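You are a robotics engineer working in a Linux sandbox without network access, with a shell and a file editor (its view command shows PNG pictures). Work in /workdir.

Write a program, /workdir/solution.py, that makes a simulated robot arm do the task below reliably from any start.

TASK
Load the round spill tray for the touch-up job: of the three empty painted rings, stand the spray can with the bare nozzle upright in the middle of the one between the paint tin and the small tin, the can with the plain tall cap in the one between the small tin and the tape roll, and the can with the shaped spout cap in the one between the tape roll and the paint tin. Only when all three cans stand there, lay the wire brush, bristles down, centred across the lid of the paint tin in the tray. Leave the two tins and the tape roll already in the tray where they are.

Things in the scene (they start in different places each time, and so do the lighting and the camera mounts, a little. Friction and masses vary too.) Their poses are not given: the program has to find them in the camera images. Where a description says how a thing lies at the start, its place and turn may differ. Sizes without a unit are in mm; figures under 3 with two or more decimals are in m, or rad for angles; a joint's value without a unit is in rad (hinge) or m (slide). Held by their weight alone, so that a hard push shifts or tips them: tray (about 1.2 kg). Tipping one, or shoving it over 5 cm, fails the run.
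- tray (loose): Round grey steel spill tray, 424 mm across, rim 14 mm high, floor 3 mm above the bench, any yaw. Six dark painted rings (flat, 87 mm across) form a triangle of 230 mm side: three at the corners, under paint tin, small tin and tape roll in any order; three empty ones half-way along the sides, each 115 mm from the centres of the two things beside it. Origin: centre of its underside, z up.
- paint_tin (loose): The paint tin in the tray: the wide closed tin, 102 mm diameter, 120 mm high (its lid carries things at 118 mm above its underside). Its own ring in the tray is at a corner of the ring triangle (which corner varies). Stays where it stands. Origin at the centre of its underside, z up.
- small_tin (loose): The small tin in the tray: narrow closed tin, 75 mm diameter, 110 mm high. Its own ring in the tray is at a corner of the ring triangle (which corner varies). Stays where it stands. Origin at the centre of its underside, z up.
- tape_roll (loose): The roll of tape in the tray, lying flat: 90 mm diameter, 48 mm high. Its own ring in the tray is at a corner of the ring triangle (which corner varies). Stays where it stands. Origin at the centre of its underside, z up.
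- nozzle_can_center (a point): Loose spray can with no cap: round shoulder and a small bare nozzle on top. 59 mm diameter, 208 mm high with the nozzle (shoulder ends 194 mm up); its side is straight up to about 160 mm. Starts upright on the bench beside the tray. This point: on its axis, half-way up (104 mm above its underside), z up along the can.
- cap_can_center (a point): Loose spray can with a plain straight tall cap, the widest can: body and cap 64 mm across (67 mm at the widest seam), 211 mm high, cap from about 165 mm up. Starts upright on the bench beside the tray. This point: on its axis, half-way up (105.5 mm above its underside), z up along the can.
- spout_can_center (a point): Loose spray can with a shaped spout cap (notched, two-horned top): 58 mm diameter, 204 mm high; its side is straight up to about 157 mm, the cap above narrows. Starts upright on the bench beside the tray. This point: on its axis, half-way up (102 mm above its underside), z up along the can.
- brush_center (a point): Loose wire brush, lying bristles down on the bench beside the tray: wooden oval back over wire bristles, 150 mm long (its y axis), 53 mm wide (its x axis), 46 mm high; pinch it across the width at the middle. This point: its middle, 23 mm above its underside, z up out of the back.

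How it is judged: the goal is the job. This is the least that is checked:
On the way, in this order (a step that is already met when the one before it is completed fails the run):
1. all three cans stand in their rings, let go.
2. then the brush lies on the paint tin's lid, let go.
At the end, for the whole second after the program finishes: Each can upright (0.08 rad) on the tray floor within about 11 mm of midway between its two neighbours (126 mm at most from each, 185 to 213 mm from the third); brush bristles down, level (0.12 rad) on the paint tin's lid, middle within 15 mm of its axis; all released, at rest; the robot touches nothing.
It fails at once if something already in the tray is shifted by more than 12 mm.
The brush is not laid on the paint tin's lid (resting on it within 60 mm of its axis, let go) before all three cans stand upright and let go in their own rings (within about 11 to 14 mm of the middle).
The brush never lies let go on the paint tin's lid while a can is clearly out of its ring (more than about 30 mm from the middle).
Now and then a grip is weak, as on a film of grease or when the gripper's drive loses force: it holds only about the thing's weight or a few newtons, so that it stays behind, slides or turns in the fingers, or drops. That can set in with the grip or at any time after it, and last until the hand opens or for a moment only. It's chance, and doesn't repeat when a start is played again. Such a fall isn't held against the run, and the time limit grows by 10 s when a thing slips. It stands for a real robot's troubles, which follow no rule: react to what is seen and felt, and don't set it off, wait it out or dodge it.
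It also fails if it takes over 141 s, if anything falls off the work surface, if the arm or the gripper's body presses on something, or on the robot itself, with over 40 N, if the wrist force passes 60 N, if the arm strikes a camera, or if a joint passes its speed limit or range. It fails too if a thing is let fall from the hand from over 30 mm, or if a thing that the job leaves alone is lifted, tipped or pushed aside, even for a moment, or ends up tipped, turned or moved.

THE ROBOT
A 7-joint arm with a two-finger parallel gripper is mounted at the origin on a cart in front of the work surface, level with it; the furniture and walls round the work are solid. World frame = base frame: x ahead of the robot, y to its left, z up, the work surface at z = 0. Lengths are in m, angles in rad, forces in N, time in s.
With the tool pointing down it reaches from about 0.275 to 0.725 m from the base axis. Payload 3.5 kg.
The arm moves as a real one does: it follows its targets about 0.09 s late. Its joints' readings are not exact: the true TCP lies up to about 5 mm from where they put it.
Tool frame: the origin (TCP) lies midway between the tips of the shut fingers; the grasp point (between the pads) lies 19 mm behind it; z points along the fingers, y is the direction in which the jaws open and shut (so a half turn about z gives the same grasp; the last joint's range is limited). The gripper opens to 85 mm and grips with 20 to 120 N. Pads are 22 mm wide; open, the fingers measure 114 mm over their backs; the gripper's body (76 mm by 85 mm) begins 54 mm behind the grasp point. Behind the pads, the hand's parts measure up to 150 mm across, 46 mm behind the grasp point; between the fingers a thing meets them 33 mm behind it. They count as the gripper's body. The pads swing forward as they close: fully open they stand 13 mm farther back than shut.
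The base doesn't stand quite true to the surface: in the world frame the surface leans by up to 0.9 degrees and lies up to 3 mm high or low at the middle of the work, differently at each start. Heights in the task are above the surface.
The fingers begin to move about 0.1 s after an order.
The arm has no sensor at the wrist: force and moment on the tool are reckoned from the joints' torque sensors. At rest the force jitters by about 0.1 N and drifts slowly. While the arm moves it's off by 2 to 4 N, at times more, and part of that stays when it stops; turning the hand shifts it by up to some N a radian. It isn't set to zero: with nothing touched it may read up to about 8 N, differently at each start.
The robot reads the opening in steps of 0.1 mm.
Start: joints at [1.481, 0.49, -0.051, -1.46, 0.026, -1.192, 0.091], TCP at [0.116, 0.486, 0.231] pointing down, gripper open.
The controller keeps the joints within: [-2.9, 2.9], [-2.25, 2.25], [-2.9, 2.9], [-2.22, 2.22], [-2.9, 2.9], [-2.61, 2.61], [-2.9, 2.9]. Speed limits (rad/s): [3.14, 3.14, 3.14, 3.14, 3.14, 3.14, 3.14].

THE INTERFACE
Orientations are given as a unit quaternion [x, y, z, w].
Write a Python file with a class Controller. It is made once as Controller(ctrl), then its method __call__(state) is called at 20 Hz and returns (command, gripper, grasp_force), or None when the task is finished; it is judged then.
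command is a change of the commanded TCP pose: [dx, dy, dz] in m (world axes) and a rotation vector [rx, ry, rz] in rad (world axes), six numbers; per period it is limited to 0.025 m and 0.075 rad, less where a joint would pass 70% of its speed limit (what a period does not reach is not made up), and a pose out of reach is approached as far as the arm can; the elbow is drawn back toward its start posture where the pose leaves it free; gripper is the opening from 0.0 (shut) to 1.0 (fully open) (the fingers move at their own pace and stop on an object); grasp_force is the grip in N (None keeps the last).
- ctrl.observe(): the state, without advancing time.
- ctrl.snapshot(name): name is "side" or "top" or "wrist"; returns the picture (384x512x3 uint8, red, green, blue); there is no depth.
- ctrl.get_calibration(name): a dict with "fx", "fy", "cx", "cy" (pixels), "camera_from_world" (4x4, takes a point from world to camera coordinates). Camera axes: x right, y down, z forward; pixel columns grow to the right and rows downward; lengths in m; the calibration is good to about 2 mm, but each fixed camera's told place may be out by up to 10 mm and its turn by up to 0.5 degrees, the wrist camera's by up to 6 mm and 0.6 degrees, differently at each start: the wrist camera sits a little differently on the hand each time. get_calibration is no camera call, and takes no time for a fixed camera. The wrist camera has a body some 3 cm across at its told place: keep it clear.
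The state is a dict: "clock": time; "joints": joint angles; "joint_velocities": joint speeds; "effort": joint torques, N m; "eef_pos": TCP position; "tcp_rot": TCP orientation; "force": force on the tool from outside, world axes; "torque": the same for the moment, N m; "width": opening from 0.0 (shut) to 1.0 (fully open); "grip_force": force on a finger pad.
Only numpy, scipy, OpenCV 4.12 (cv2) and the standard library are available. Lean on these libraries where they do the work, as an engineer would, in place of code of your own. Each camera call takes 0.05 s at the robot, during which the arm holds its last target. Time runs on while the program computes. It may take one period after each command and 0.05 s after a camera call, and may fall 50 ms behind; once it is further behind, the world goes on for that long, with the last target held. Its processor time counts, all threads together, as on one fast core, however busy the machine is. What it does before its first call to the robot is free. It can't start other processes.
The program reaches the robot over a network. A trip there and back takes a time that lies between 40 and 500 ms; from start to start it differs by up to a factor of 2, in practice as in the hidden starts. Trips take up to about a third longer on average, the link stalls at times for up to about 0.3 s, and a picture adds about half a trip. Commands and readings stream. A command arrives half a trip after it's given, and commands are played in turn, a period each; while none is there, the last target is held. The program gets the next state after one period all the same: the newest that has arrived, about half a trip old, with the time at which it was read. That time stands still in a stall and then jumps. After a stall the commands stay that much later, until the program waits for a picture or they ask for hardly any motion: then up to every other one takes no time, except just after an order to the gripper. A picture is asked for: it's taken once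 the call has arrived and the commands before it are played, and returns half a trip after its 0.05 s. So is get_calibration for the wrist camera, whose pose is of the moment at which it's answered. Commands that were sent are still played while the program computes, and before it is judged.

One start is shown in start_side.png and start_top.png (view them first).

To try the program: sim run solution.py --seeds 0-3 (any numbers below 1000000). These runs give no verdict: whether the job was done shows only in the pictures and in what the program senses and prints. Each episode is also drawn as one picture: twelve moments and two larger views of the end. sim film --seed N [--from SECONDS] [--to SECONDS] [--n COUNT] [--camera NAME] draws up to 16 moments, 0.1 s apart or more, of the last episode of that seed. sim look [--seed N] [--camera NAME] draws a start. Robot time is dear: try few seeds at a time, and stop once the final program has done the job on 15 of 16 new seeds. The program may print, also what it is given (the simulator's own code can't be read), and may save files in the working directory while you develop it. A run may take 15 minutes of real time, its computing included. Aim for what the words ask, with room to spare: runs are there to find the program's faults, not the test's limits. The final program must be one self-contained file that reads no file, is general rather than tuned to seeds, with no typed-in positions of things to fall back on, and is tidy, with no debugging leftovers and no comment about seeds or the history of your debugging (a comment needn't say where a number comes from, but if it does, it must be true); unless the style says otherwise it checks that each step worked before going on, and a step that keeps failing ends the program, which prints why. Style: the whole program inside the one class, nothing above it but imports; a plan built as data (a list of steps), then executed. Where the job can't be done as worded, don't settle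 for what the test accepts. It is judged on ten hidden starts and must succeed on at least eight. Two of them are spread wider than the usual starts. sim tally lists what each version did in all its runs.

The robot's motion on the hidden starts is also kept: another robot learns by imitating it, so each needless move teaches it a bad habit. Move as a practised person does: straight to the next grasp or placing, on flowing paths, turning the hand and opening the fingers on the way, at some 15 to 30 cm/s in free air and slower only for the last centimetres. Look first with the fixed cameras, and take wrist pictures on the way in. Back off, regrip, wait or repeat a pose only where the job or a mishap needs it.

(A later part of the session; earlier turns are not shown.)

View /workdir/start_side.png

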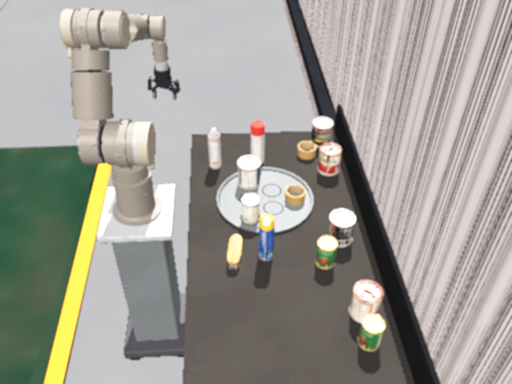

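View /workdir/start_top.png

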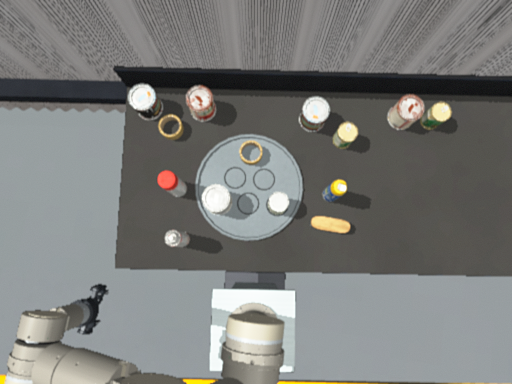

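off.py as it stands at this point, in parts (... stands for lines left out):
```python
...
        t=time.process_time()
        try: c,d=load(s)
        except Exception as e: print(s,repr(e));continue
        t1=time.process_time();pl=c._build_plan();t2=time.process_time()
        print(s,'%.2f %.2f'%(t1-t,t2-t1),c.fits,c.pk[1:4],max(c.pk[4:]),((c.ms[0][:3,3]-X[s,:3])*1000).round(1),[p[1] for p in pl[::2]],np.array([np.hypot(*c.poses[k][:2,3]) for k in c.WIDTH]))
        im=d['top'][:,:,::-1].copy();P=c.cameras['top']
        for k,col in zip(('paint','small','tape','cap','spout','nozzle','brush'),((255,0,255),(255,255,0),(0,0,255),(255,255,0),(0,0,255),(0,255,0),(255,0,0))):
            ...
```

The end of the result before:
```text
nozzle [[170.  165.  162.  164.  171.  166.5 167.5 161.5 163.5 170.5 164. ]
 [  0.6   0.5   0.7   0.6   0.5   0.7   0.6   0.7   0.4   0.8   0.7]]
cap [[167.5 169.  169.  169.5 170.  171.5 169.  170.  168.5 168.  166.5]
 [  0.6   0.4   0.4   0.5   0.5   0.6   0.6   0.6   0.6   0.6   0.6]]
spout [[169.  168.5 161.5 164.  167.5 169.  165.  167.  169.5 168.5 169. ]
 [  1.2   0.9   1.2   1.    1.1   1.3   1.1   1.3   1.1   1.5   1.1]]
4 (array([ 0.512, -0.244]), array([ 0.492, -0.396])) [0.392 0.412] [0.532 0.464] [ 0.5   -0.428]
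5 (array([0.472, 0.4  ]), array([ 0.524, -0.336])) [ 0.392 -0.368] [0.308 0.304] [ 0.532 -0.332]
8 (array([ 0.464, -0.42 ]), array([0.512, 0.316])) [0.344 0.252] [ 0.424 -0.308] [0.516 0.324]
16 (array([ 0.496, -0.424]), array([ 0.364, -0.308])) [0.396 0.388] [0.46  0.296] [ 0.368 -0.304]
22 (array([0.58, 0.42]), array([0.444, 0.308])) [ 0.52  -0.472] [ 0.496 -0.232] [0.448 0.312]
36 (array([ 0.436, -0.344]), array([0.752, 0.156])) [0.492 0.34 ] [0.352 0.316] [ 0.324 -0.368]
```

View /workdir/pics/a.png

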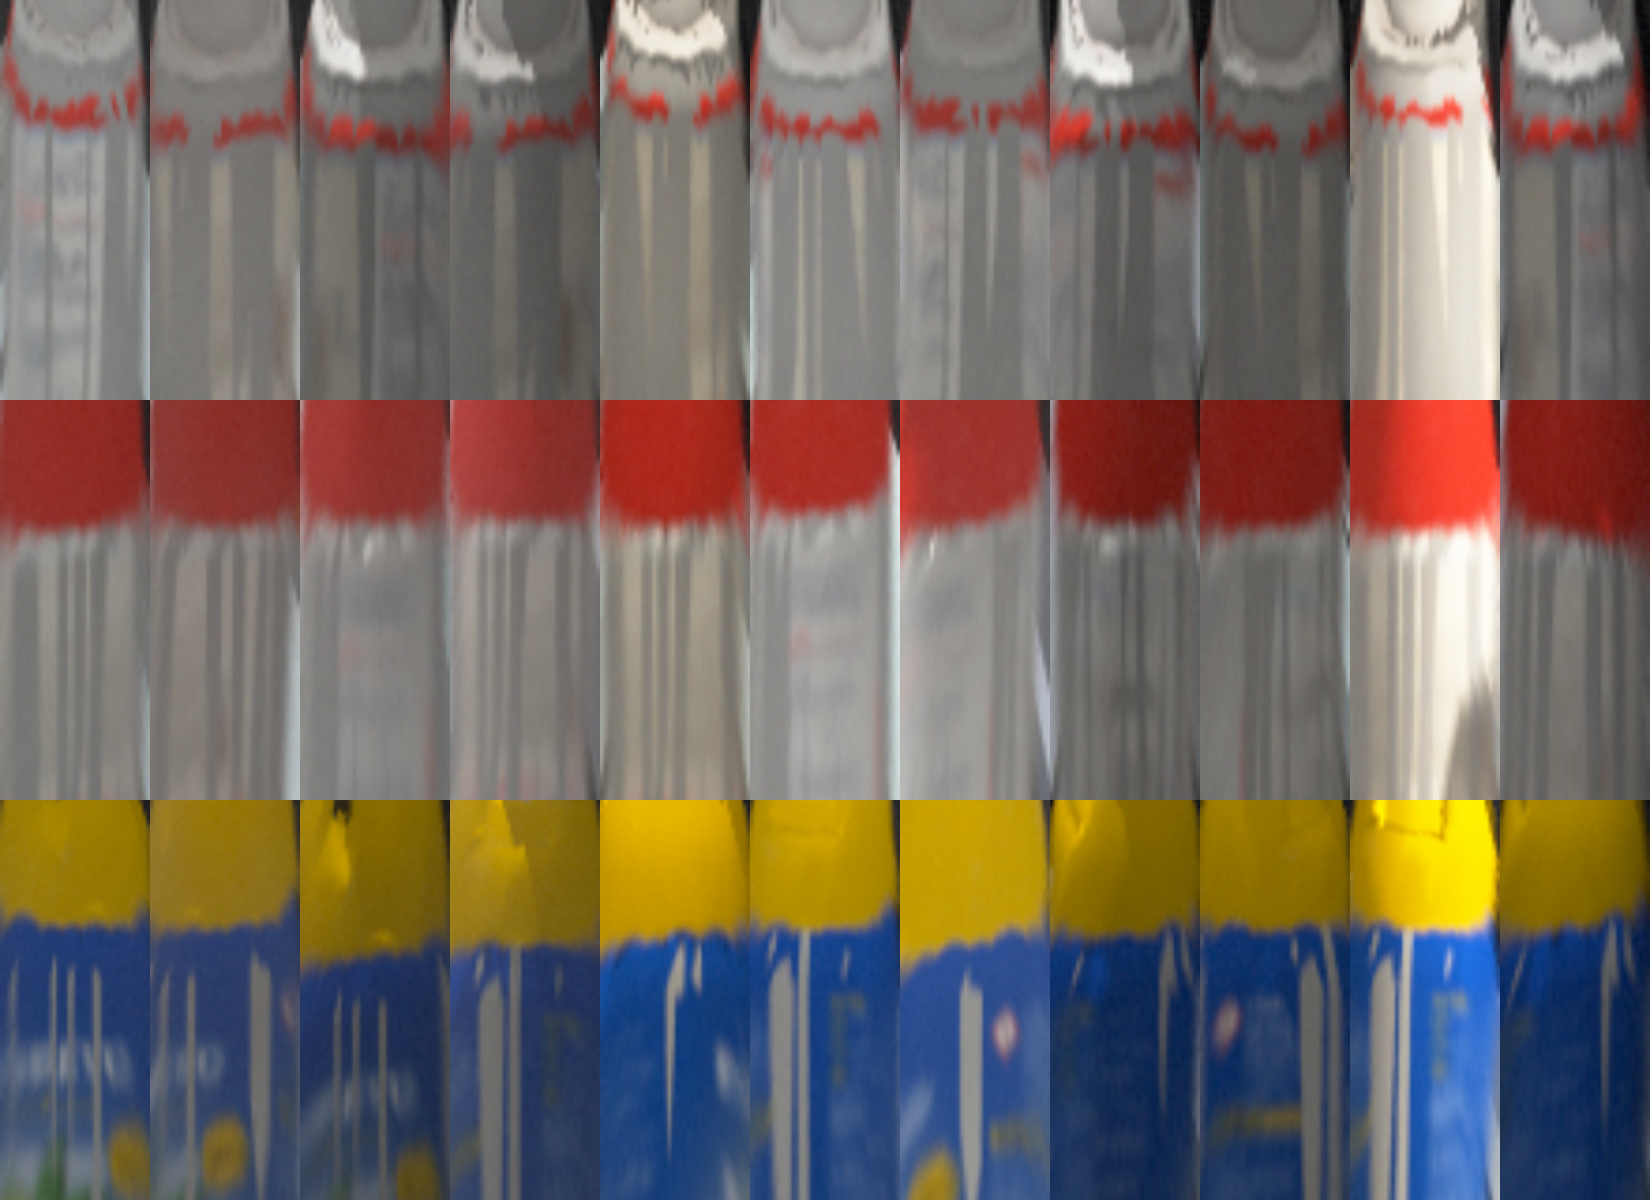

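```bash
cd /workdir; cp solution.py v1.py; python3 - <<'E'
exec(open('ed.py').read())
rep('    PERIOD = 0.05','    # Outlines as','''    PERIOD = .05
    MAX_FAILURES = 5

    RING_BETWEEN = {"nozzle": ("paint", "small"), "cap": ("small", "tape"), "spout": ("tape", "paint")}
    TOLERANCE = {"nozzle": .007, "cap": .007, "spout": .007, "brush": .009}
    # Each can's colour changes to its mark at about MARK_HEIGHT; the brush's mark is its wooden back.
    MARK = {"cap": "red", "spout": "yellow", "brush": "tan", "nozzle": "red"}
    MARK_HEIGHT = .167
''')
r1('''    # Balls (x, y, z, radius) in the tool frame that cover the open hand and its camera.''','''    # Balls (x, y, z, radius) in the tool frame that cover the open hand, its camera and the wrist.''')
r1('''[.067, -.019, -.141, .022]])''','''[.067, -.019, -.141, .022],
                     [0, 0, -.2, .05], [0, 0, -.27, .06], [0, 0, -.361, .1]])''')
r1('OPENING, GRIP_FORCE = .085, 25.','OPENING, GRIP_FORCE, FIRM_FORCE = .085, 25., 60.')
r1('HOVER, LIFT, SKIM, MARGIN = .24, .045, .03, .022','HOVER, LIFT, SKIM, MARGIN = .24, .045, .028, .022')
rep('        self.opening = 1.\n','        self.routine =','''        self.opening, self.force = 1., self.GRIP_FORCE
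        self.hand = self.attitude = self.home = self.retreat = None
        self.poses, self.cameras, self.first_look = {}, {}, {}
        self.clutter = self.bench_level = self.edge_distance = None
        self.anchored = False
        self.held = None
        self.placed, self.lost = set(), set()
        self.plan = deque()
''')
rep('        plan = deque(self._build_plan())','    def _order_cost','''        self._build_plan()
        failures = Counter()
        while self.plan:
            action, name = self.plan.popleft()
            try:
                yield from getattr(self, "_" + action)(name)
            except self.Mishap as why:
                failures[name] += 1
                print(f"{self.state['clock']:.1f} s, {action} {name}: {why}")
                if self.opening < 1:
                    yield from self._let_go(name)
                if failures[name] >= self.MAX_FAILURES:
                    print(f"Stopped: the {name} failed {failures[name]} times, last because {why}.")
                    return
                self._build_plan()
        print("Done: the three cans stand in their rings and the brush lies on the paint tin.")

    def _build_plan(self):
        """List the steps that are still to do, as (action, thing), from what is known now."""
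        cans = [name for name in self.RING_BETWEEN if name not in self.placed]
        steps = [("search", name) for name in self.lost][:1]
        steps += [(action, name) for name in cans if self._fallen(name) for action in ("pick", "set_aside")]
        order = min(itertools.permutations(cans), key=self._order_cost)
        steps += [(action, name) for name in (*order, "brush") if name not in self.placed
                  for action in ("pick", "place")]
        self.plan = deque(steps)

''')
r1('''            cost += np.linalg.norm(start[:2, 3] - here) + self._route(*ends, load, self._obstacles(poses))[1]
''','''            obstacles = self._obstacles(poses)
            blocked = self._room(ends[1][None], load, obstacles)[0] < 0
            cost += np.linalg.norm(start[:2, 3] - here) + self._route(*ends, load, obstacles)[1] + 10 * blocked
''')
rep('    # ----------------------------------------------------------------- steps','    def _natural_yaw','''    def _fallen(self, name):
        return self.poses[name][2, 2] < .8

    def _in_place(self, name):
        offset = self.poses[name][:3, 3] - self._goal(name)[:3, 3]
        return (np.hypot(*offset[:2]) < self.TOLERANCE[name] and abs(offset[2]) < .01
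                and self.poses[name][2, 2] > .99)

    # ----------------------------------------------------------------- steps

    def _pick(self, name):
        """Come in above a thing, measure it with the wrist camera, go down and grip it."""
        hover = np.r_[self._middle(name)[:2], self._hover_height(name), self._grasp_pose(name)[3], 0]
        yield from self._travel(hover, self.HAND, self._obstacles(self.poses), self.FAST)
        self._locate(name, self._wrist_view())
        if self._in_place(name):
            self.placed.add(name)
            return self._build_plan()

        grasp = self._grasp_pose(name)
        above = self._backed_off(grasp, .25 * grasp[2] + .75 * self.hand[2])
        if (yield from self._move([(above, self.NEAR), (grasp, self.NEAR)], self._touch(10.))):
            yield self._yield_to_contact()
            self.retreat = above
            raise self.Mishap("the hand met something on the way down")

        self.force = self.FIRM_FORCE if self._fallen(name) else self.GRIP_FORCE
        self.opening = 0.
        yield from self._wait(lambda: self.state["grip_force"] > .7 * self.force or self._empty(), 1.2)
        cues, _ = self._wrist_view()
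        if not -.009 < self._width() - self.WIDTH[name] < .002 or self._weak():
            raise self.Mishap(f"no sound grip: {self._width() * 1000:.0f} mm, {self.state['grip_force']:.0f} N")
        self.held = {"width": self._width(), "pose": np.linalg.inv(self._tool()) @ self.poses[name]}
        self.held["seat"] = self._seat(name, cues)

    def _place(self, name):
        """Carry the held thing to its goal, measure the tray there, set it down and check it."""
        obstacles = self._obstacles(self.poses, name)
        yaws = self._natural_yaw(self._goal(name)[:3, 3]) + np.arange(-16, 17) * np.pi / 24
        options = [self._release_pose(self._goal(name)[:3, 3], yaw, 0) for yaw in yaws]
        down = self._best_pose(options, self._load(name), obstacles)
        yield from self._carry(name, down + [0, 0, self.SKIM, 0, 0], obstacles)

        picked = self.poses[name][:3, 3]
        view = self._wrist_view()
        self._locate_tray(view)
        slid = max(0, self.held["seat"] - self._seat(name, view[0]))
        down = self._release_pose(self._goal(name)[:3, 3], down[3], 0)
        if name != "brush":
            down[2] += np.clip(picked[2] - self._floor(picked), -.005, .005) / 2
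        yield from self._lower(down, 1.2 * slid)
        self.poses[name] = self._goal(name) @ self._shift(0, 0, 0, 0, 0, self._heading_in_tray(name))
        yield from self._let_go(name)

        if name == "brush":
            yield from self._move([(self.retreat, self.FAST)])
            self.retreat = None
            self._locate(name, self._wrist_view())
        else:
            self._locate_mark(name, self._wrist_view())
        if not self._in_place(name):
            raise self.Mishap("it did not end up where it belongs")
        self.placed.add(name)

    def _set_aside(self, name):
        """Put a fallen can down on a free spot: upright if the grip allows that, else lying ready for such a grip."""
        axis = self.held["pose"][:3, 2]
        standing = self.hand[4] != 0
        pitch = np.arctan2(-axis[0], -axis[2]) if standing else 0.
        side = np.sign(self.hand[3] - np.arctan2(self.hand[1], self.hand[0]))
        reach = np.linalg.norm(self.GRID, axis=-1)
        spots = self.GRID[::6, ::6][((reach > .43) & (reach < .62) & (self.edge_distance > .12))[::6, ::6]]
        height = (self._attitude(0, pitch) @ self.held["pose"][:3, 3])[2]
        height = (0 if standing else self.WIDTH[name] / 2) - height
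        options = np.array([[x, y, self._ground([x, y]) + height, np.arctan2(y, x) + side * np.pi / 2, pitch]
                            for x, y in spots])
        obstacles = self._obstacles(self.poses, name)
        room = self._room(options, self._load(name), obstacles)
        down = options[np.argmax(np.minimum(room, .07) - .05 * np.linalg.norm(spots - self.hand[:2], axis=1))]
        yield from self._carry(name, down + [0, 0, self.SKIM, 0, 0], obstacles)
        yield from self._lower(down, .02 if standing else .005)
        self.poses[name] = self._tool() @ self.held["pose"]
        if standing:
            self.poses[name] = self._resting(name, self.poses[name])
        yield from self._let_go(name)
        self._build_plan()

    def _search(self, _):
        """Take the arm out of the fixed cameras' way and find whatever is not where it was."""
        yield from self._travel(self.home, self.HAND, self._obstacles(self.poses), self.FAST)
        cues = {key: self._features(self.ctrl.snapshot(key)) for key in ("top", "side")}
        news = {key: self._news(key, cues[key]) for key in cues}
        self.lost |= {name for name in self.MARK if not self._still_there(name, news)}
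        self.placed -= self.lost
        for name in self.MARK:
            if name in self.lost:
                self._find_again(name, cues["top"], news)
                self.lost.remove(name)
        self._build_plan()

    # --------------------------------------------------------- parts of steps

    def _carry(self, name, goal, obstacles):
        """Carry the held thing to a hand pose.  If it slips, stop and put it down where that is safe."""
        start = self.hand.copy()
        self.retreat = self.hand + [0, 0, self.LIFT, 0, 0]
        trouble = lambda: self._slipped() or self._weak()
        while (yield from self._travel(goal, self._load(name), obstacles, self.CARRY, trouble)):
            felt, fell_from = self._tool(), self.state["eef_pos"][2] - start[2]
            yield from self._wait(self._empty, .5)
            if not (self._slipped() or self._weak()):
                continue
            pose = felt @ self.held["pose"]
            if self._empty():
                self.poses[name] = pose if self._fallen(name) else self._resting(name, pose)
                if fell_from > .06 or self._fallen(name):
                    self.lost.add(name)
                yield from self._move([(self._backed_off(self.hand, self._hover_height(name)), self.NEAR)])
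                raise self.Mishap("it slipped out of the fingers")
            rest = self._resting(name, pose)
            if self._fallen(name) or self._clear_spot(name, rest):
                # Back to where it began to slip, in case it stands on the floor and was dragged.
                floor = rest[2, 3] + (self.WIDTH[name] / 2 if pose[2, 2] < .7 else 0)
                down = np.r_[felt[:2, 3], felt[2, 3] - pose[2, 3] + floor, self.hand[3:]]
                yield from self._move([(np.r_[down[:2], self.hand[2:]], self.NEAR)])
                yield from self._lower(down, .05)
                self.poses[name] = self._shift(0, 0, floor - pose[2, 3]) @ pose if pose[2, 2] < .7 else rest
                raise self.Mishap("it slipped in the fingers")
            # Nowhere to put it: carry on, with room below for as far as it can have slid.
            self.held["width"] = self._width()
            self.retreat = self.hand + [0, 0, self.SKIM, 0, 0]
            goal = goal + [0, 0, self.SKIM, 0, 0]
            obstacles = obstacles + [0, 0, 0, self.SKIM]
            trouble = self._slipped

    def _lower(self, down, doubt):
        """Lower the held thing onto the floor, creeping over the stretch in which it may touch."""
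        legs = [(down + [0, 0, doubt + height, 0, 0], speed) for height, speed in
                ((.015, self.NEAR), (.003, self.NEAR / 2)) if down[2] + doubt + height < self.hand[2]]
        creep = [(down - [0, 0, .001, 0, 0], self.CREEP * (1 if doubt < .02 else 1.5))]
        touched = self._touch(5.)
        if (yield from self._move(legs + creep, lambda: touched() or (legs and self._slipped()))):
            if not touched():
                yield from self._move(creep, lambda: touched() or self._empty())
            yield self._yield_to_contact()

    def _let_go(self, name):
        """Open the fingers; the next move will begin by drawing them back clear of the thing."""
        self.opening, self.held = 1., None
        yield from self._wait(lambda: self._width() > self.WIDTH[name] + .008, 1.5)
        self.retreat = self._backed_off(self.hand, self._hover_height(name))

    def _middle(self, name):
        return (self.poses[name] @ [0, 0, .023 if name == "brush" else .104, 1])[:3]

    def _hover_height(self, name):
        """TCP height from which the wrist camera sees all of a thing and the fingers are clear of it."""
        return self.poses[name][2, 3] + (.11 if name == "brush" else .14 if self._fallen(name) else self.HOVER)

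    def _backed_off(self, pose, height):
        """A hand pose drawn back along the fingers to at least this height."""
        along = self._attitude(*pose[3:])[:, 2]
        return pose + np.r_[along * max(0, height - pose[2]) / along[2], 0, 0]

    def _ground(self, point):
        """Height of the bench at a point: the tray's underside lies in its plane."""
        tray = self.poses["tray"]
        return tray[2, 3] - tray[:2, 2] @ (point[:2] - tray[:2, 3])

    def _floor(self, point):
        """Height of the bench, the tray's floor or a tin's lid, whichever is uppermost at a point."""
        tops = [self._ground(point)]
        for name, radius, height in (("tray", self.TRAY_RADIUS, self.TRAY_FLOOR), ("paint", .051, self.LID_HEIGHT),
                                     ("small", .0375, .11)):
            if np.linalg.norm(point[:2] - self.poses[name][:2, 3]) < radius:
                tops.append(self._ground(point) + height + self.TRAY_FLOOR * (name != "tray"))
        return max(tops)

    def _resting(self, name, pose):
        """The pose of a thing after it has come straight down, upright, from this one."""
        yaw = np.arctan2(pose[1, 0], pose[0, 0]) if name == "brush" else 0.
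        return self._shift(*pose[:2, 3], self._floor(pose[:3, 3]), 0, 0, yaw)

    def _clear_spot(self, name, pose):
        """Whether a thing could rest there without meeting the tray's rim or another thing."""
        balls = self._balls(name, pose)
        others = self._obstacles({key: old for key, old in self.poses.items() if key not in (name, "tray")})
        gaps = np.linalg.norm(balls[:, None, :2] - others[:, :2], axis=-1) - others[:, 2]
        to_rim = np.abs(np.linalg.norm(balls[:, :2] - self.poses["tray"][:2, 3], axis=1) - self.TRAY_RADIUS + .004)
        return min(gaps.min(), to_rim.min()) > self.WIDTH[name] / 2 + .008

    def _heading_in_tray(self, name):
        """The held thing's turn about the vertical, counted in the frame of its goal."""
        pose = np.linalg.inv(self._goal(name)) @ self._tool() @ self.held["pose"]
        return np.arctan2(pose[1, 0], pose[0, 0])

    def _grasp_pose(self, name):
        pose, obstacles = self.poses[name], self._obstacles(self.poses, name)
        if self._fallen(name):
            return self._fallen_grasp_pose(pose, obstacles)
        point = (pose @ [0, 0, self.GRIP_HEIGHT[name], 1])[:3]
        if name == "brush":
            yaws = np.arctan2(pose[1, 1], pose[0, 1]) + np.pi * np.arange(-2, 3)
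        else:
            yaws = self._natural_yaw(point) + np.arange(-12, 13) * np.pi / 24
        return self._best_pose([np.r_[point, yaw, 0] for yaw in yaws], self.HAND, obstacles)

    def _fallen_grasp_pose(self, pose, obstacles):
        """A grip that leans 45 degrees toward the can's head, so that it can be stood up; else one from above."""
        head, turns = np.arctan2(pose[1, 2], pose[0, 2]), np.arange(-2, 3)
        point = (pose @ [0, 0, .14, 1])[:3] - [0, 0, .012]
        leaning = self._best_pose([np.r_[point, head + k * np.pi, (-1.) ** k * np.pi / 4] for k in turns],
                                  self.HAND, obstacles)
        lean, elbow = self._stretch(leaning)
        crosswise = abs(np.sin(head - np.arctan2(point[1], point[0]))) > .7
        if crosswise and lean == 0 and elbow < 1.9 and self._room(leaning[None], self.HAND, obstacles)[0] > .008:
            return leaning
        options = [np.r_[(pose @ [0, 0, along, 1])[:3] - [0, 0, .014], head + k * np.pi, 0]
                   for k in turns for along in (.1, .075, .125)]
        return self._best_pose(options, self.HAND, obstacles)

    def _release_pose(self, point, yaw, pitch):
        """Hand pose that sets the held thing's underside on a point."""
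        return np.r_[point - self._attitude(yaw, pitch) @ self.held["pose"][:3, 3], yaw, pitch]

''')
rep('''        gaps, lifts = self._gaps(options, balls, obstacles)
        room =''','        twist =','''        room = self._room(options, balls, obstacles)
''')
rep('    def _slipped','    def _touch','''    def _empty(self):
        return self._width() < .008

    def _slipped(self):
        return abs(self._width() - self.held["width"]) > .0015

    def _weak(self):
        return self.state["grip_force"] < .6 * self.force

''')
rep('    def _hold(self)','    def _move(','''    def _wait(self, until, limit):
        """Keep still until a test is met, or for a limited time."""
        for _ in range(round(limit / self.PERIOD)):
            yield np.zeros(6), self.opening, self.force
            if until():
                return

    def _yield_to_contact(self):
        """A command that takes back the depth ordered beyond where the hand was stopped."""
        back = np.clip(self.state["eef_pos"][2] - self.hand[2], 0, .025)
        self.hand = self.hand + [0, 0, back, 0, 0]
        return np.array([0, 0, back, 0, 0, 0]), self.opening, self.force

    def _travel(self, goal, balls, obstacles, speed, stop=None):
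        """Draw back from the present spot, then go to a hand pose round or over what is in the way."""
        start, self.retreat = self.hand if self.retreat is None else self.retreat, None
        path = self._route(start, goal, balls, obstacles)[0]
        legs = [(start, self.NEAR if self.held else .75 * speed)] + [(pose, speed) for pose in path[1:]]
        return (yield from self._move(legs, stop))

''')
r1("            yield command, self.opening, self.GRIP_FORCE","            yield command, self.opening, self.force")
r1('''        gaps, lifts = self._gaps(paths, balls, obstacles)
''','''        bench = [0, 0, 2, self._ground(goal)]
        gaps, lifts = self._gaps(paths, balls, np.r_[obstacles, [bench]])
''')
r1('''    def _obstacles(self''','''    def _room(self, poses, balls, obstacles):
        """For each hand pose, the least room beside or above any obstacle."""
        gaps, lifts = self._gaps(poses, balls, obstacles)
        return np.maximum(gaps, poses[:, 2, None, None] - lifts).min((1, 2))

    def _obstacles(self''')
r1('''    def _load_balls(self, name):
        return self._balls(name, self.held["pose"])''','''    def _load(self, name):
        """Balls in the tool frame that cover the hand and the thing it holds."""
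        return np.r_[self.HAND, self._balls(name, self.held["pose"])]''')
r1('''    def _tray_edges(self):''','''    def _mark_edges(self, name, camera):
        """Short edges along the side of a thing's mark that faces the camera, marked side light."""
        if name == "brush":
            return self._outline(name, camera)
        eye = np.linalg.inv(camera)[:3, 3]
        angles = np.arctan2(eye[1], eye[0]) + np.linspace(-.9, .9, 30)[:, None] + [0, .02]
        radius = self.PROFILE[name][0][1]
        return np.stack([radius * np.cos(angles), radius * np.sin(angles), 0 * angles + self.MARK_HEIGHT], -1)

    def _tray_edges(self):''')
r1('''        return self._features(picture)["vivid"], self.cameras''','''        return self._features(picture), self.cameras''')
r1('''"""A wrist picture and its camera matrix.  The arm is at rest, so its reading becomes the hand's place."""''','''"""Cues and camera matrix of a wrist picture.  The arm is at rest, so its reading becomes the hand's place."""''')
r1("step=.002, spans=(4, 2)):","step=.002, spans=(4, 2), signed=True):")
r1("so that its edges lie on the picture's dark-to-light edges.","so that its edges lie on the picture's edges (if signed: only those dark on their right).")
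r1("        score = np.clip((light - dark) / (light + dark + .1), -.05, .2).mean(1)","        sense = np.positive if signed else np.abs\n        score = np.clip(sense(light - dark) / (light + dark + .1), -.05, .2).mean(1)")
r1("slopes = gaussian_filter1d(profiles, 2, axis=1, order=1)[:, 8:-8]","slopes = sense(gaussian_filter1d(profiles, 2, axis=1, order=1))[:, 8:-8]")
r1("        self.attitude, self.rise = self._attitude(*self.hand[3:]), 0.\n","        self.attitude = self._attitude(*self.hand[3:])\n        self.home = np.r_[self.hand[:2], self.HOVER, self.hand[3:]]\n")
r1('''        self._find_clutter(cues["top"])
''','''        self._find_clutter(cues["top"])
        self.first_look = {key: (cues[key]["vivid"], self._silhouettes(self.MARK, self.cameras[key], 3))
                           for key in cues}
''')
rep('        def slim_and_white','    def _find_bar','''        def slim_and_white():
            """White in both pictures from foot to head, and no wider than a can."""
            score = 1
            for key, heights, shape in (("top", (.12, .18), cv2.getStructuringElement(cv2.MORPH_ELLIPSE, (21, 21))),
                                        ("side", (.02, .07, .12, .17), np.ones((1, 21), np.uint8))):
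                white = cv2.morphologyEx(cues[key]["white"], cv2.MORPH_CLOSE, np.ones((4, 4), np.uint8))
                slim = cv2.morphologyEx(white, cv2.MORPH_TOPHAT, shape)
                slim[self._silhouettes(["cap", "spout", "brush"], self.cameras[key], 1)] = 0
                layers = [self._layer(np.minimum(slim, .35) / .35, self.cameras[key], z) for z in heights]
                score = score * (self._band(np.mean(layers, 0), 0, .026) + .1 * (key == "side"))
            return score

        def stand(name, score):
            place, strength = self._peak(score, allowed)
            if strength < .15:
                raise self.Mishap(f"the {name} can is not to be seen")
            self.poses[name] = self._shift(*place, 0)
            allowed[self._distance_to(name) < .06] = False

        stand("cap", disc("red", .205, 0, .029))
        stand("spout", disc("yellow", .18, .012, .027) + disc("blue", .06, 0, .025))
        self._find_brush(np.where(self._silhouettes(["cap", "spout"], top, 1), 0, cues["top"]["tan"]), allowed)
        stand("nozzle", slim_and_white())

    def _find_brush(self, tan, allowed):
        layer = self._layer(np.minimum(tan, .2) / .2, self.cameras["top"], .04)
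        place, yaw, strength = self._find_bar(layer, .14, .04, allowed)
        if strength < .4:
            raise self.Mishap("the brush is not to be seen")
        self.poses["brush"] = self._shift(*place, self._floor(place), 0, 0, yaw - np.pi / 2)

''')
r1('''        top, side = self.cameras["top"], self.cameras["side"]
        allowed''','''        top = self.cameras["top"]
        allowed''')
r1("axis=-1) < .78))","axis=-1) < .76))")
r1('''    def _anchor(self''','''    def _news(self, key, cues):
        """How much each pixel of a fixed camera differs from the scene without the loose things (0 to 1)."""
        before, loose = self.first_look[key]
        before = cv2.inpaint(np.uint8(before * 127), loose.astype(np.uint8), 3, cv2.INPAINT_TELEA) / np.float32(127)
        now = cues["vivid"] * np.median(before) / np.median(cues["vivid"])
        lighter = now - np.maximum(before, 1.3 * self.bench_level)
        darker = (before - now) * self._silhouettes(["tray"], self.cameras[key], 0)
        return np.maximum(np.clip((lighter - .04) / .1, 0, 1), np.clip((darker - .04) / .2, 0, .5)).astype(np.float32)

    def _still_there(self, name, news):
        """Whether a fixed camera still shows something where the thing's top should be."""
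        top = self._circle(.018, .04 if name == "brush" else .18)
        seen = [self._sample(news[key], self._project(self.cameras[key] @ self.poses[name], top)).mean()
                for key in news]
        return min(seen[:1] if name == "brush" else seen) > .15

    def _find_again(self, name, cues, news):
        """Find a thing anywhere on the bench or in the tray; a can may be standing or lying."""
        top, allowed = self.cameras["top"], self.edge_distance > 0
        known = [other for other in self.MARK if other not in self.lost]
        news = {key: news[key] * ~self._silhouettes(known, self.cameras[key], 2) for key in news}
        mark = cues[self.MARK[name]] * (news["top"] > .2)
        if name == "brush":
            return self._find_brush(mark, allowed)
        head = None
        if name != "nozzle":
            head, _ = self._peak(self._band(self._layer(mark, top, .04), 0, .025), allowed)
            allowed = allowed & (np.linalg.norm(self.GRID - head, axis=-1) < .11)

        upright = np.minimum(self._layer(news["top"], top, .18), self._layer(news["side"], self.cameras["side"], .15))
        place, _ = self._peak(self._band(upright, 0, .026), allowed)
        standing = self._shift(*place, self._floor(place))
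        place, yaw, _ = self._find_bar(self._layer(news["top"], top, .03), .2, .055, allowed)
        if head is not None and (head - place) @ [np.cos(yaw), np.sin(yaw)] < 0:
            yaw += np.pi
        lying = (self._shift(*place, self._floor(place) + self.WIDTH[name] / 2, 0, 0, yaw)
                 @ self._shift(-.104, 0, 0, 0, np.pi / 2, 0))

        def contrast(pose):
            self.poses[name] = pose
            masks = [(news[key], *(self._silhouettes([name], self.cameras[key], grow) for grow in (0, 2, 5)))
                     for key in news]
            return sum(image[core].mean() - image[outer & ~inner].mean() for image, core, inner, outer in masks)

        self.poses[name] = max(standing, lying, key=contrast)

    def _anchor(self''')
s=s[:s.index('    def _locate_tray')]+'''    def _locate_tray(self, view):
        """Refine the tray's pose from as much of its rings and rim as the wrist camera sees."""
        cues, camera = view
        tray, edges = self.poses["tray"], self._tray_edges()
        hidden = self._silhouettes(self.PROFILE, camera, 2).astype(np.float32)
        edges = edges[self._sample(hidden, self._project(camera @ tray, edges[:, 0])) == 0]
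        motion, fits = self._fit(cues["vivid"], camera @ tray, edges, [.004] * 5 + [.01], (.01, .01, 0))
        if fits.sum() >= 30:
            self._anchor("tray", tray @ motion)

    def _measure(self, name, pose, view, reach):
        """Fit the outline of a thing that is near this pose.  Returns the share that fits, and the better pose."""
        cues, camera = view
        fallen = pose[2, 2] < .8
        middle = self._shift(*(pose @ [0, 0, .104 * fallen, 1])[:3])
        edges = self._apply(np.linalg.inv(middle) @ pose, self._outline(name, camera @ pose))
        by_tray = np.linalg.norm((middle - self.poses["tray"])[:2, 3]) < self.TRAY_RADIUS + .1 * fallen
        cue = "tan" if by_tray and name == "brush" else "vivid"
        height, tilt, turn = (.002, .02, .2) if fallen else (.001, 1e-4, .2 if name == "brush" else 1e-4)
        motion, fits = self._fit(cues[cue], camera @ middle, edges, [.02, .02, height, tilt, tilt, turn],
                                 (reach, reach, 0), spans=(8, 5, 2) if turn > .1 else (6, 3, 2),
                                 signed=cue == "tan" or not by_tray)
        return fits.mean(), middle @ motion @ np.linalg.inv(middle) @ pose

    def _locate(self, name, view):
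        """Measure a thing below the hand.  The first one also ties the fixed cameras to the arm."""
        if not self.anchored:
            share, pose = self._measure(name, self.poses[name], view, .034)
            if share > .45:
                self._anchor(name, pose)
                self._locate_tray(view)
                self.anchored = True
        guesses = [self.poses[name]]
        if name == "nozzle" and self._fallen(name):
            guesses.append(guesses[0] @ self._shift(0, 0, .208, np.pi, 0, 0))
        share, pose = max((self._measure(name, guess, view, .026) for guess in guesses), key=lambda item: item[0])
        if share < .45:
            self.lost.add(name)
            raise self.Mishap("the wrist camera does not find it there")
        self.poses[name] = pose

    def _locate_mark(self, name, view):
        """Measure a can that stands between the open fingers."""
        cues, camera = view
        camera = camera @ self.poses[name]
        motion, fits = self._fit(cues[self.MARK[name]], camera, self._mark_edges(name, camera),
                                 [.005, .005] + [1e-5] * 4, (.014, .014, 0), .001)
        if fits.mean() < .4:
            raise self.Mishap("it is not seen standing between the fingers")
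        self.poses[name] = self.poses[name] @ motion

    def _seat(self, name, cues):
        """How high the held thing's mark sits in the hand; it sinks when the thing slides."""
        camera = self.cameras["wrist"] @ self.held["pose"]
        motion, _ = self._fit(cues[self.MARK[name]], camera, self._mark_edges(name, camera),
                              [1e-5, 1e-5, .03, 1e-5, 1e-5, 1e-5], (0, 0, .03), .001)
        return motion[2, 3]
'''
save()
E
cat >> devtail.py <<'E'
    def _search(s, n):
        s.step_ = ('search', n); yield from _Base._search(s, n)
        print('  found', {k: (np.round(s._middle(k), 3).tolist(), np.round(s.poses[k][:3, 2], 1).tolist()) for k in s.MARK if k not in s.placed})
    def _set_aside(s, n):
        s.step_ = ('aside', n); print('  aside', n, np.round(s.hand, 2)); yield from _Base._set_aside(s, n)
    def _lower(s, down, doubt):
        yield from _Base._lower(s, down, doubt); s.info = 'doubt %.1f dz %.1f' % (doubt * 1000, (s.state['eef_pos'][2] - down[2]) * 1000)
    def _in_place(s, n):
        r = _Base._in_place(s, n)
        if s.step_[0] == 'place' or r: print('   ', n, getattr(s, 'info', ''), 'off', np.round((s.poses[n] - s._goal(n))[:3, 3] * 1000, 1), 'fit %.2f' % s.fitlog[-1][2].mean())
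        return r
E
sed -i 's/c.pk\[1:4\],max(c.pk\[4:\])/c.pk[1:3]+c.pk[-1:],max(c.pk[3:-1])/; s/pl=c._build_plan()/c._build_plan();pl=list(c.plan)/' off.py
OMP_NUM_THREADS=1 python3 off.py | awk '{print $1,$2,$9}' | paste - - - - - -;  ./go.sh 25-28; python3 show.py 25
```

View /workdir/pics/a.png

```text
0 0.34 '0.96/0.05']	1 0.33 '0.91/0.04']	2 0.37 '0.96/0.10']	3 0.36 '0.46/0.03']	4 0.26 '0.42/0.05']	5 0.29 '0.43/0.03']
6 0.26 '0.58/0.09']	7 0.28 '0.61/0.03']	8 0.37 '0.57/0.03']	9 0.37 '0.64/0.07']	10 0.37 '0.77/0.05']	11 0.36 '0.94/0.06']
12 0.36 '0.72/0.02']	13 0.35 '0.38/0.07']	14 0.37 '0.70/0.09']	15 0.37 '0.79/0.05']	16 0.37 '0.77/0.05']	17 0.32 '0.84/0.05']
18 0.32 '0.88/0.07']	19 0.29 '0.96/0.03']	20 0.28 '0.84/0.14']	21 0.33 '0.92/0.13']	22 0.28 '0.35/0.06']	23 0.26 '0.83/0.05']
24 0.28 '0.60/0.06']	25 0.27 '0.78/0.12']	26 0.29 '0.89/0.06']	27 0.31 '0.85/0.02']	28 0.31 '0.94/0.05']	29 0.25 '0.96/0.07']
30 0.26 '0.99/0.10']	31 0.27 '0.44/0.10']	32 0.25 '0.54/0.04']	33 0.25 '0.89/0.12']	34 0.25 '0.73/0.07']	35 0.34 '0.48/0.05']
36 0.34 '0.52/0.50']	37 0.29 '0.73/0.03']	38 0.26 '0.56/0.10']	39 0.25 '0.79/0.08']	40 0.26 '0.90/0.07']	41 0.29 '0.46/0.03']
42 0.32 '0.64/0.05']	43 0.26 '0.49/0.03']				
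seed 25: ran (36.98 s, 0.24 s of it while the program computed)
  peaks : {'wrist_N': 16.25, 'joint_speed': 0.27}
        spout doubt 2.1 dz 0.6 off [-0.3  1.5 -0. ] fit 1.00
        cap doubt 1.1 dz 2.5 off [-2.1  1.1  0. ] fit 1.00
        nozzle doubt 0.6 dz -0.2 off [ 1.5 -0.9 -0. ] fit 0.87
        brush doubt 0.9 dz -0.1 off [ 1.5  0.3 -2.7] fit 1.00
    Done: the three cans stand in their rings and the brush lies on the paint tin.
seed 26: ran (40.63 s, 0.22 s of it while the program computed)
  peaks : {'wrist_N': 20.76, 'joint_speed': 0.26}
        cap doubt 27.1 dz 11.0 off [ 6.3  2.3 -0. ] fit 1.00
        spout doubt 0.0 dz -0.5 off [-1.   2.6 -0. ] fit 1.00
        nozzle doubt 0.0 dz 3.9 off [ 5.9  0.2 -0. ] fit 0.80
        brush doubt 1.1 dz 0.6 off [-1.6  0.7 -2.9] fit 1.00
    Done: the three cans stand in their rings and the brush lies on the paint tin.
seed 27: ran (41.14 s, 0.2 s of it while the program computed)
  peaks : {'wrist_N': 19.1, 'joint_speed': 0.25}
        cap doubt 0.0 dz 0.0 off [ 1.1 -2.9 -0. ] fit 1.00
        spout doubt 0.1 dz 0.3 off [-1.6 -4.9 -0. ] fit 1.00
        nozzle doubt 0.0 dz 1.8 off [-1.3  0.5 -0. ] fit 1.00
        brush doubt 0.3 dz -0.3 off [ 0.8 -0.1 -2.6] fit 1.00
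    Done: the three cans stand in their rings and the brush lies on the paint tin.
seed 28: ran (45.42 s, 0.19 s of it while the program computed)
  peaks : {'wrist_N': 18.04, 'joint_speed': 0.25}
        cap doubt 0.0 dz -0.1 off [-0.5 -4.2  0. ] fit 1.00
        spout doubt 0.3 dz -0.3 off [-1.  -1.8  0. ] fit 0.97
    23.5 s, place nozzle: it slipped in the fingers
        nozzle doubt 0.2 dz -0.3 off [ 0.6 -0.6  0. ] fit 1.00
        brush doubt 0.3 dz -0.2 off [-1.3 -1.3 -2.7] fit 1.00
    Done: the three cans stand in their rings and the brush lies on the paint tin.
4 run
3 wrist ('pick', 'spout') 2.22 [(48, array([11.7,  6.3, -0.2])), (3, array([-2.6,  0.8,  3.4])), (51, array([-0.4, -0.4, -1.2]))]
4 wrist ('pick', 'spout') 4.07 [(26, array([-0. , -0. ,  4.4]))]
5 wrist ('place', 'spout') 7.86 [(79, array([-6. ,  7.4,  1.2])), (26, array([-0. , -0. ,  2.7]))]
6 wrist ('place', 'spout') 9.66 [(30, array([-1.4,  0.4, -0. ]))]
7 wrist ('pick', 'cap') 11.88 [(72, array([ 2.5, -6.5, -0.5]))]
8 wrist ('pick', 'cap') 13.43 [(28, array([-0. , -0. ,  4.8]))]
9 wrist ('place', 'cap') 15.53 [(124, array([ 0.6,  2.3, -2.2])), (30, array([-0. , -0. ,  3.8]))]
10 wrist ('place', 'cap') 16.77 [(30, array([-1.6,  1.7,  0. ]))]
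11 wrist ('pick', 'nozzle') 18.68 [(70, array([4.7, 6.4, 1.2]))]
12 wrist ('pick', 'nozzle') 20.43 [(28, array([-0. , -0. ,  0.5]))]
13 wrist ('place', 'nozzle') 23.59 [(100, array([-1.5, -1.4,  2. ])), (26, array([-0., -0., -0.]))]
14 wrist ('place', 'nozzle') 25.25 [(26, array([ 0.7, -1.7, -0. ]))]
15 wrist ('pick', 'brush') 28.31 [(72, array([-0.3, -0.5,  0.7]))]
16 wrist ('pick', 'brush') 30.17 [(14, array([0. , 0. , 3.2]))]
17 wrist ('place', 'brush') 33.01 [(43, array([ 1.2, -1.2, -0.1])), (13, array([0. , 0. , 2.5]))]
18 wrist ('place', 'brush') 35.37 [(72, array([ 1.5,  0.3, -2.7]))]
19 top ('end', '') 35.5 []
20 side ('end', '') 35.65 []
```

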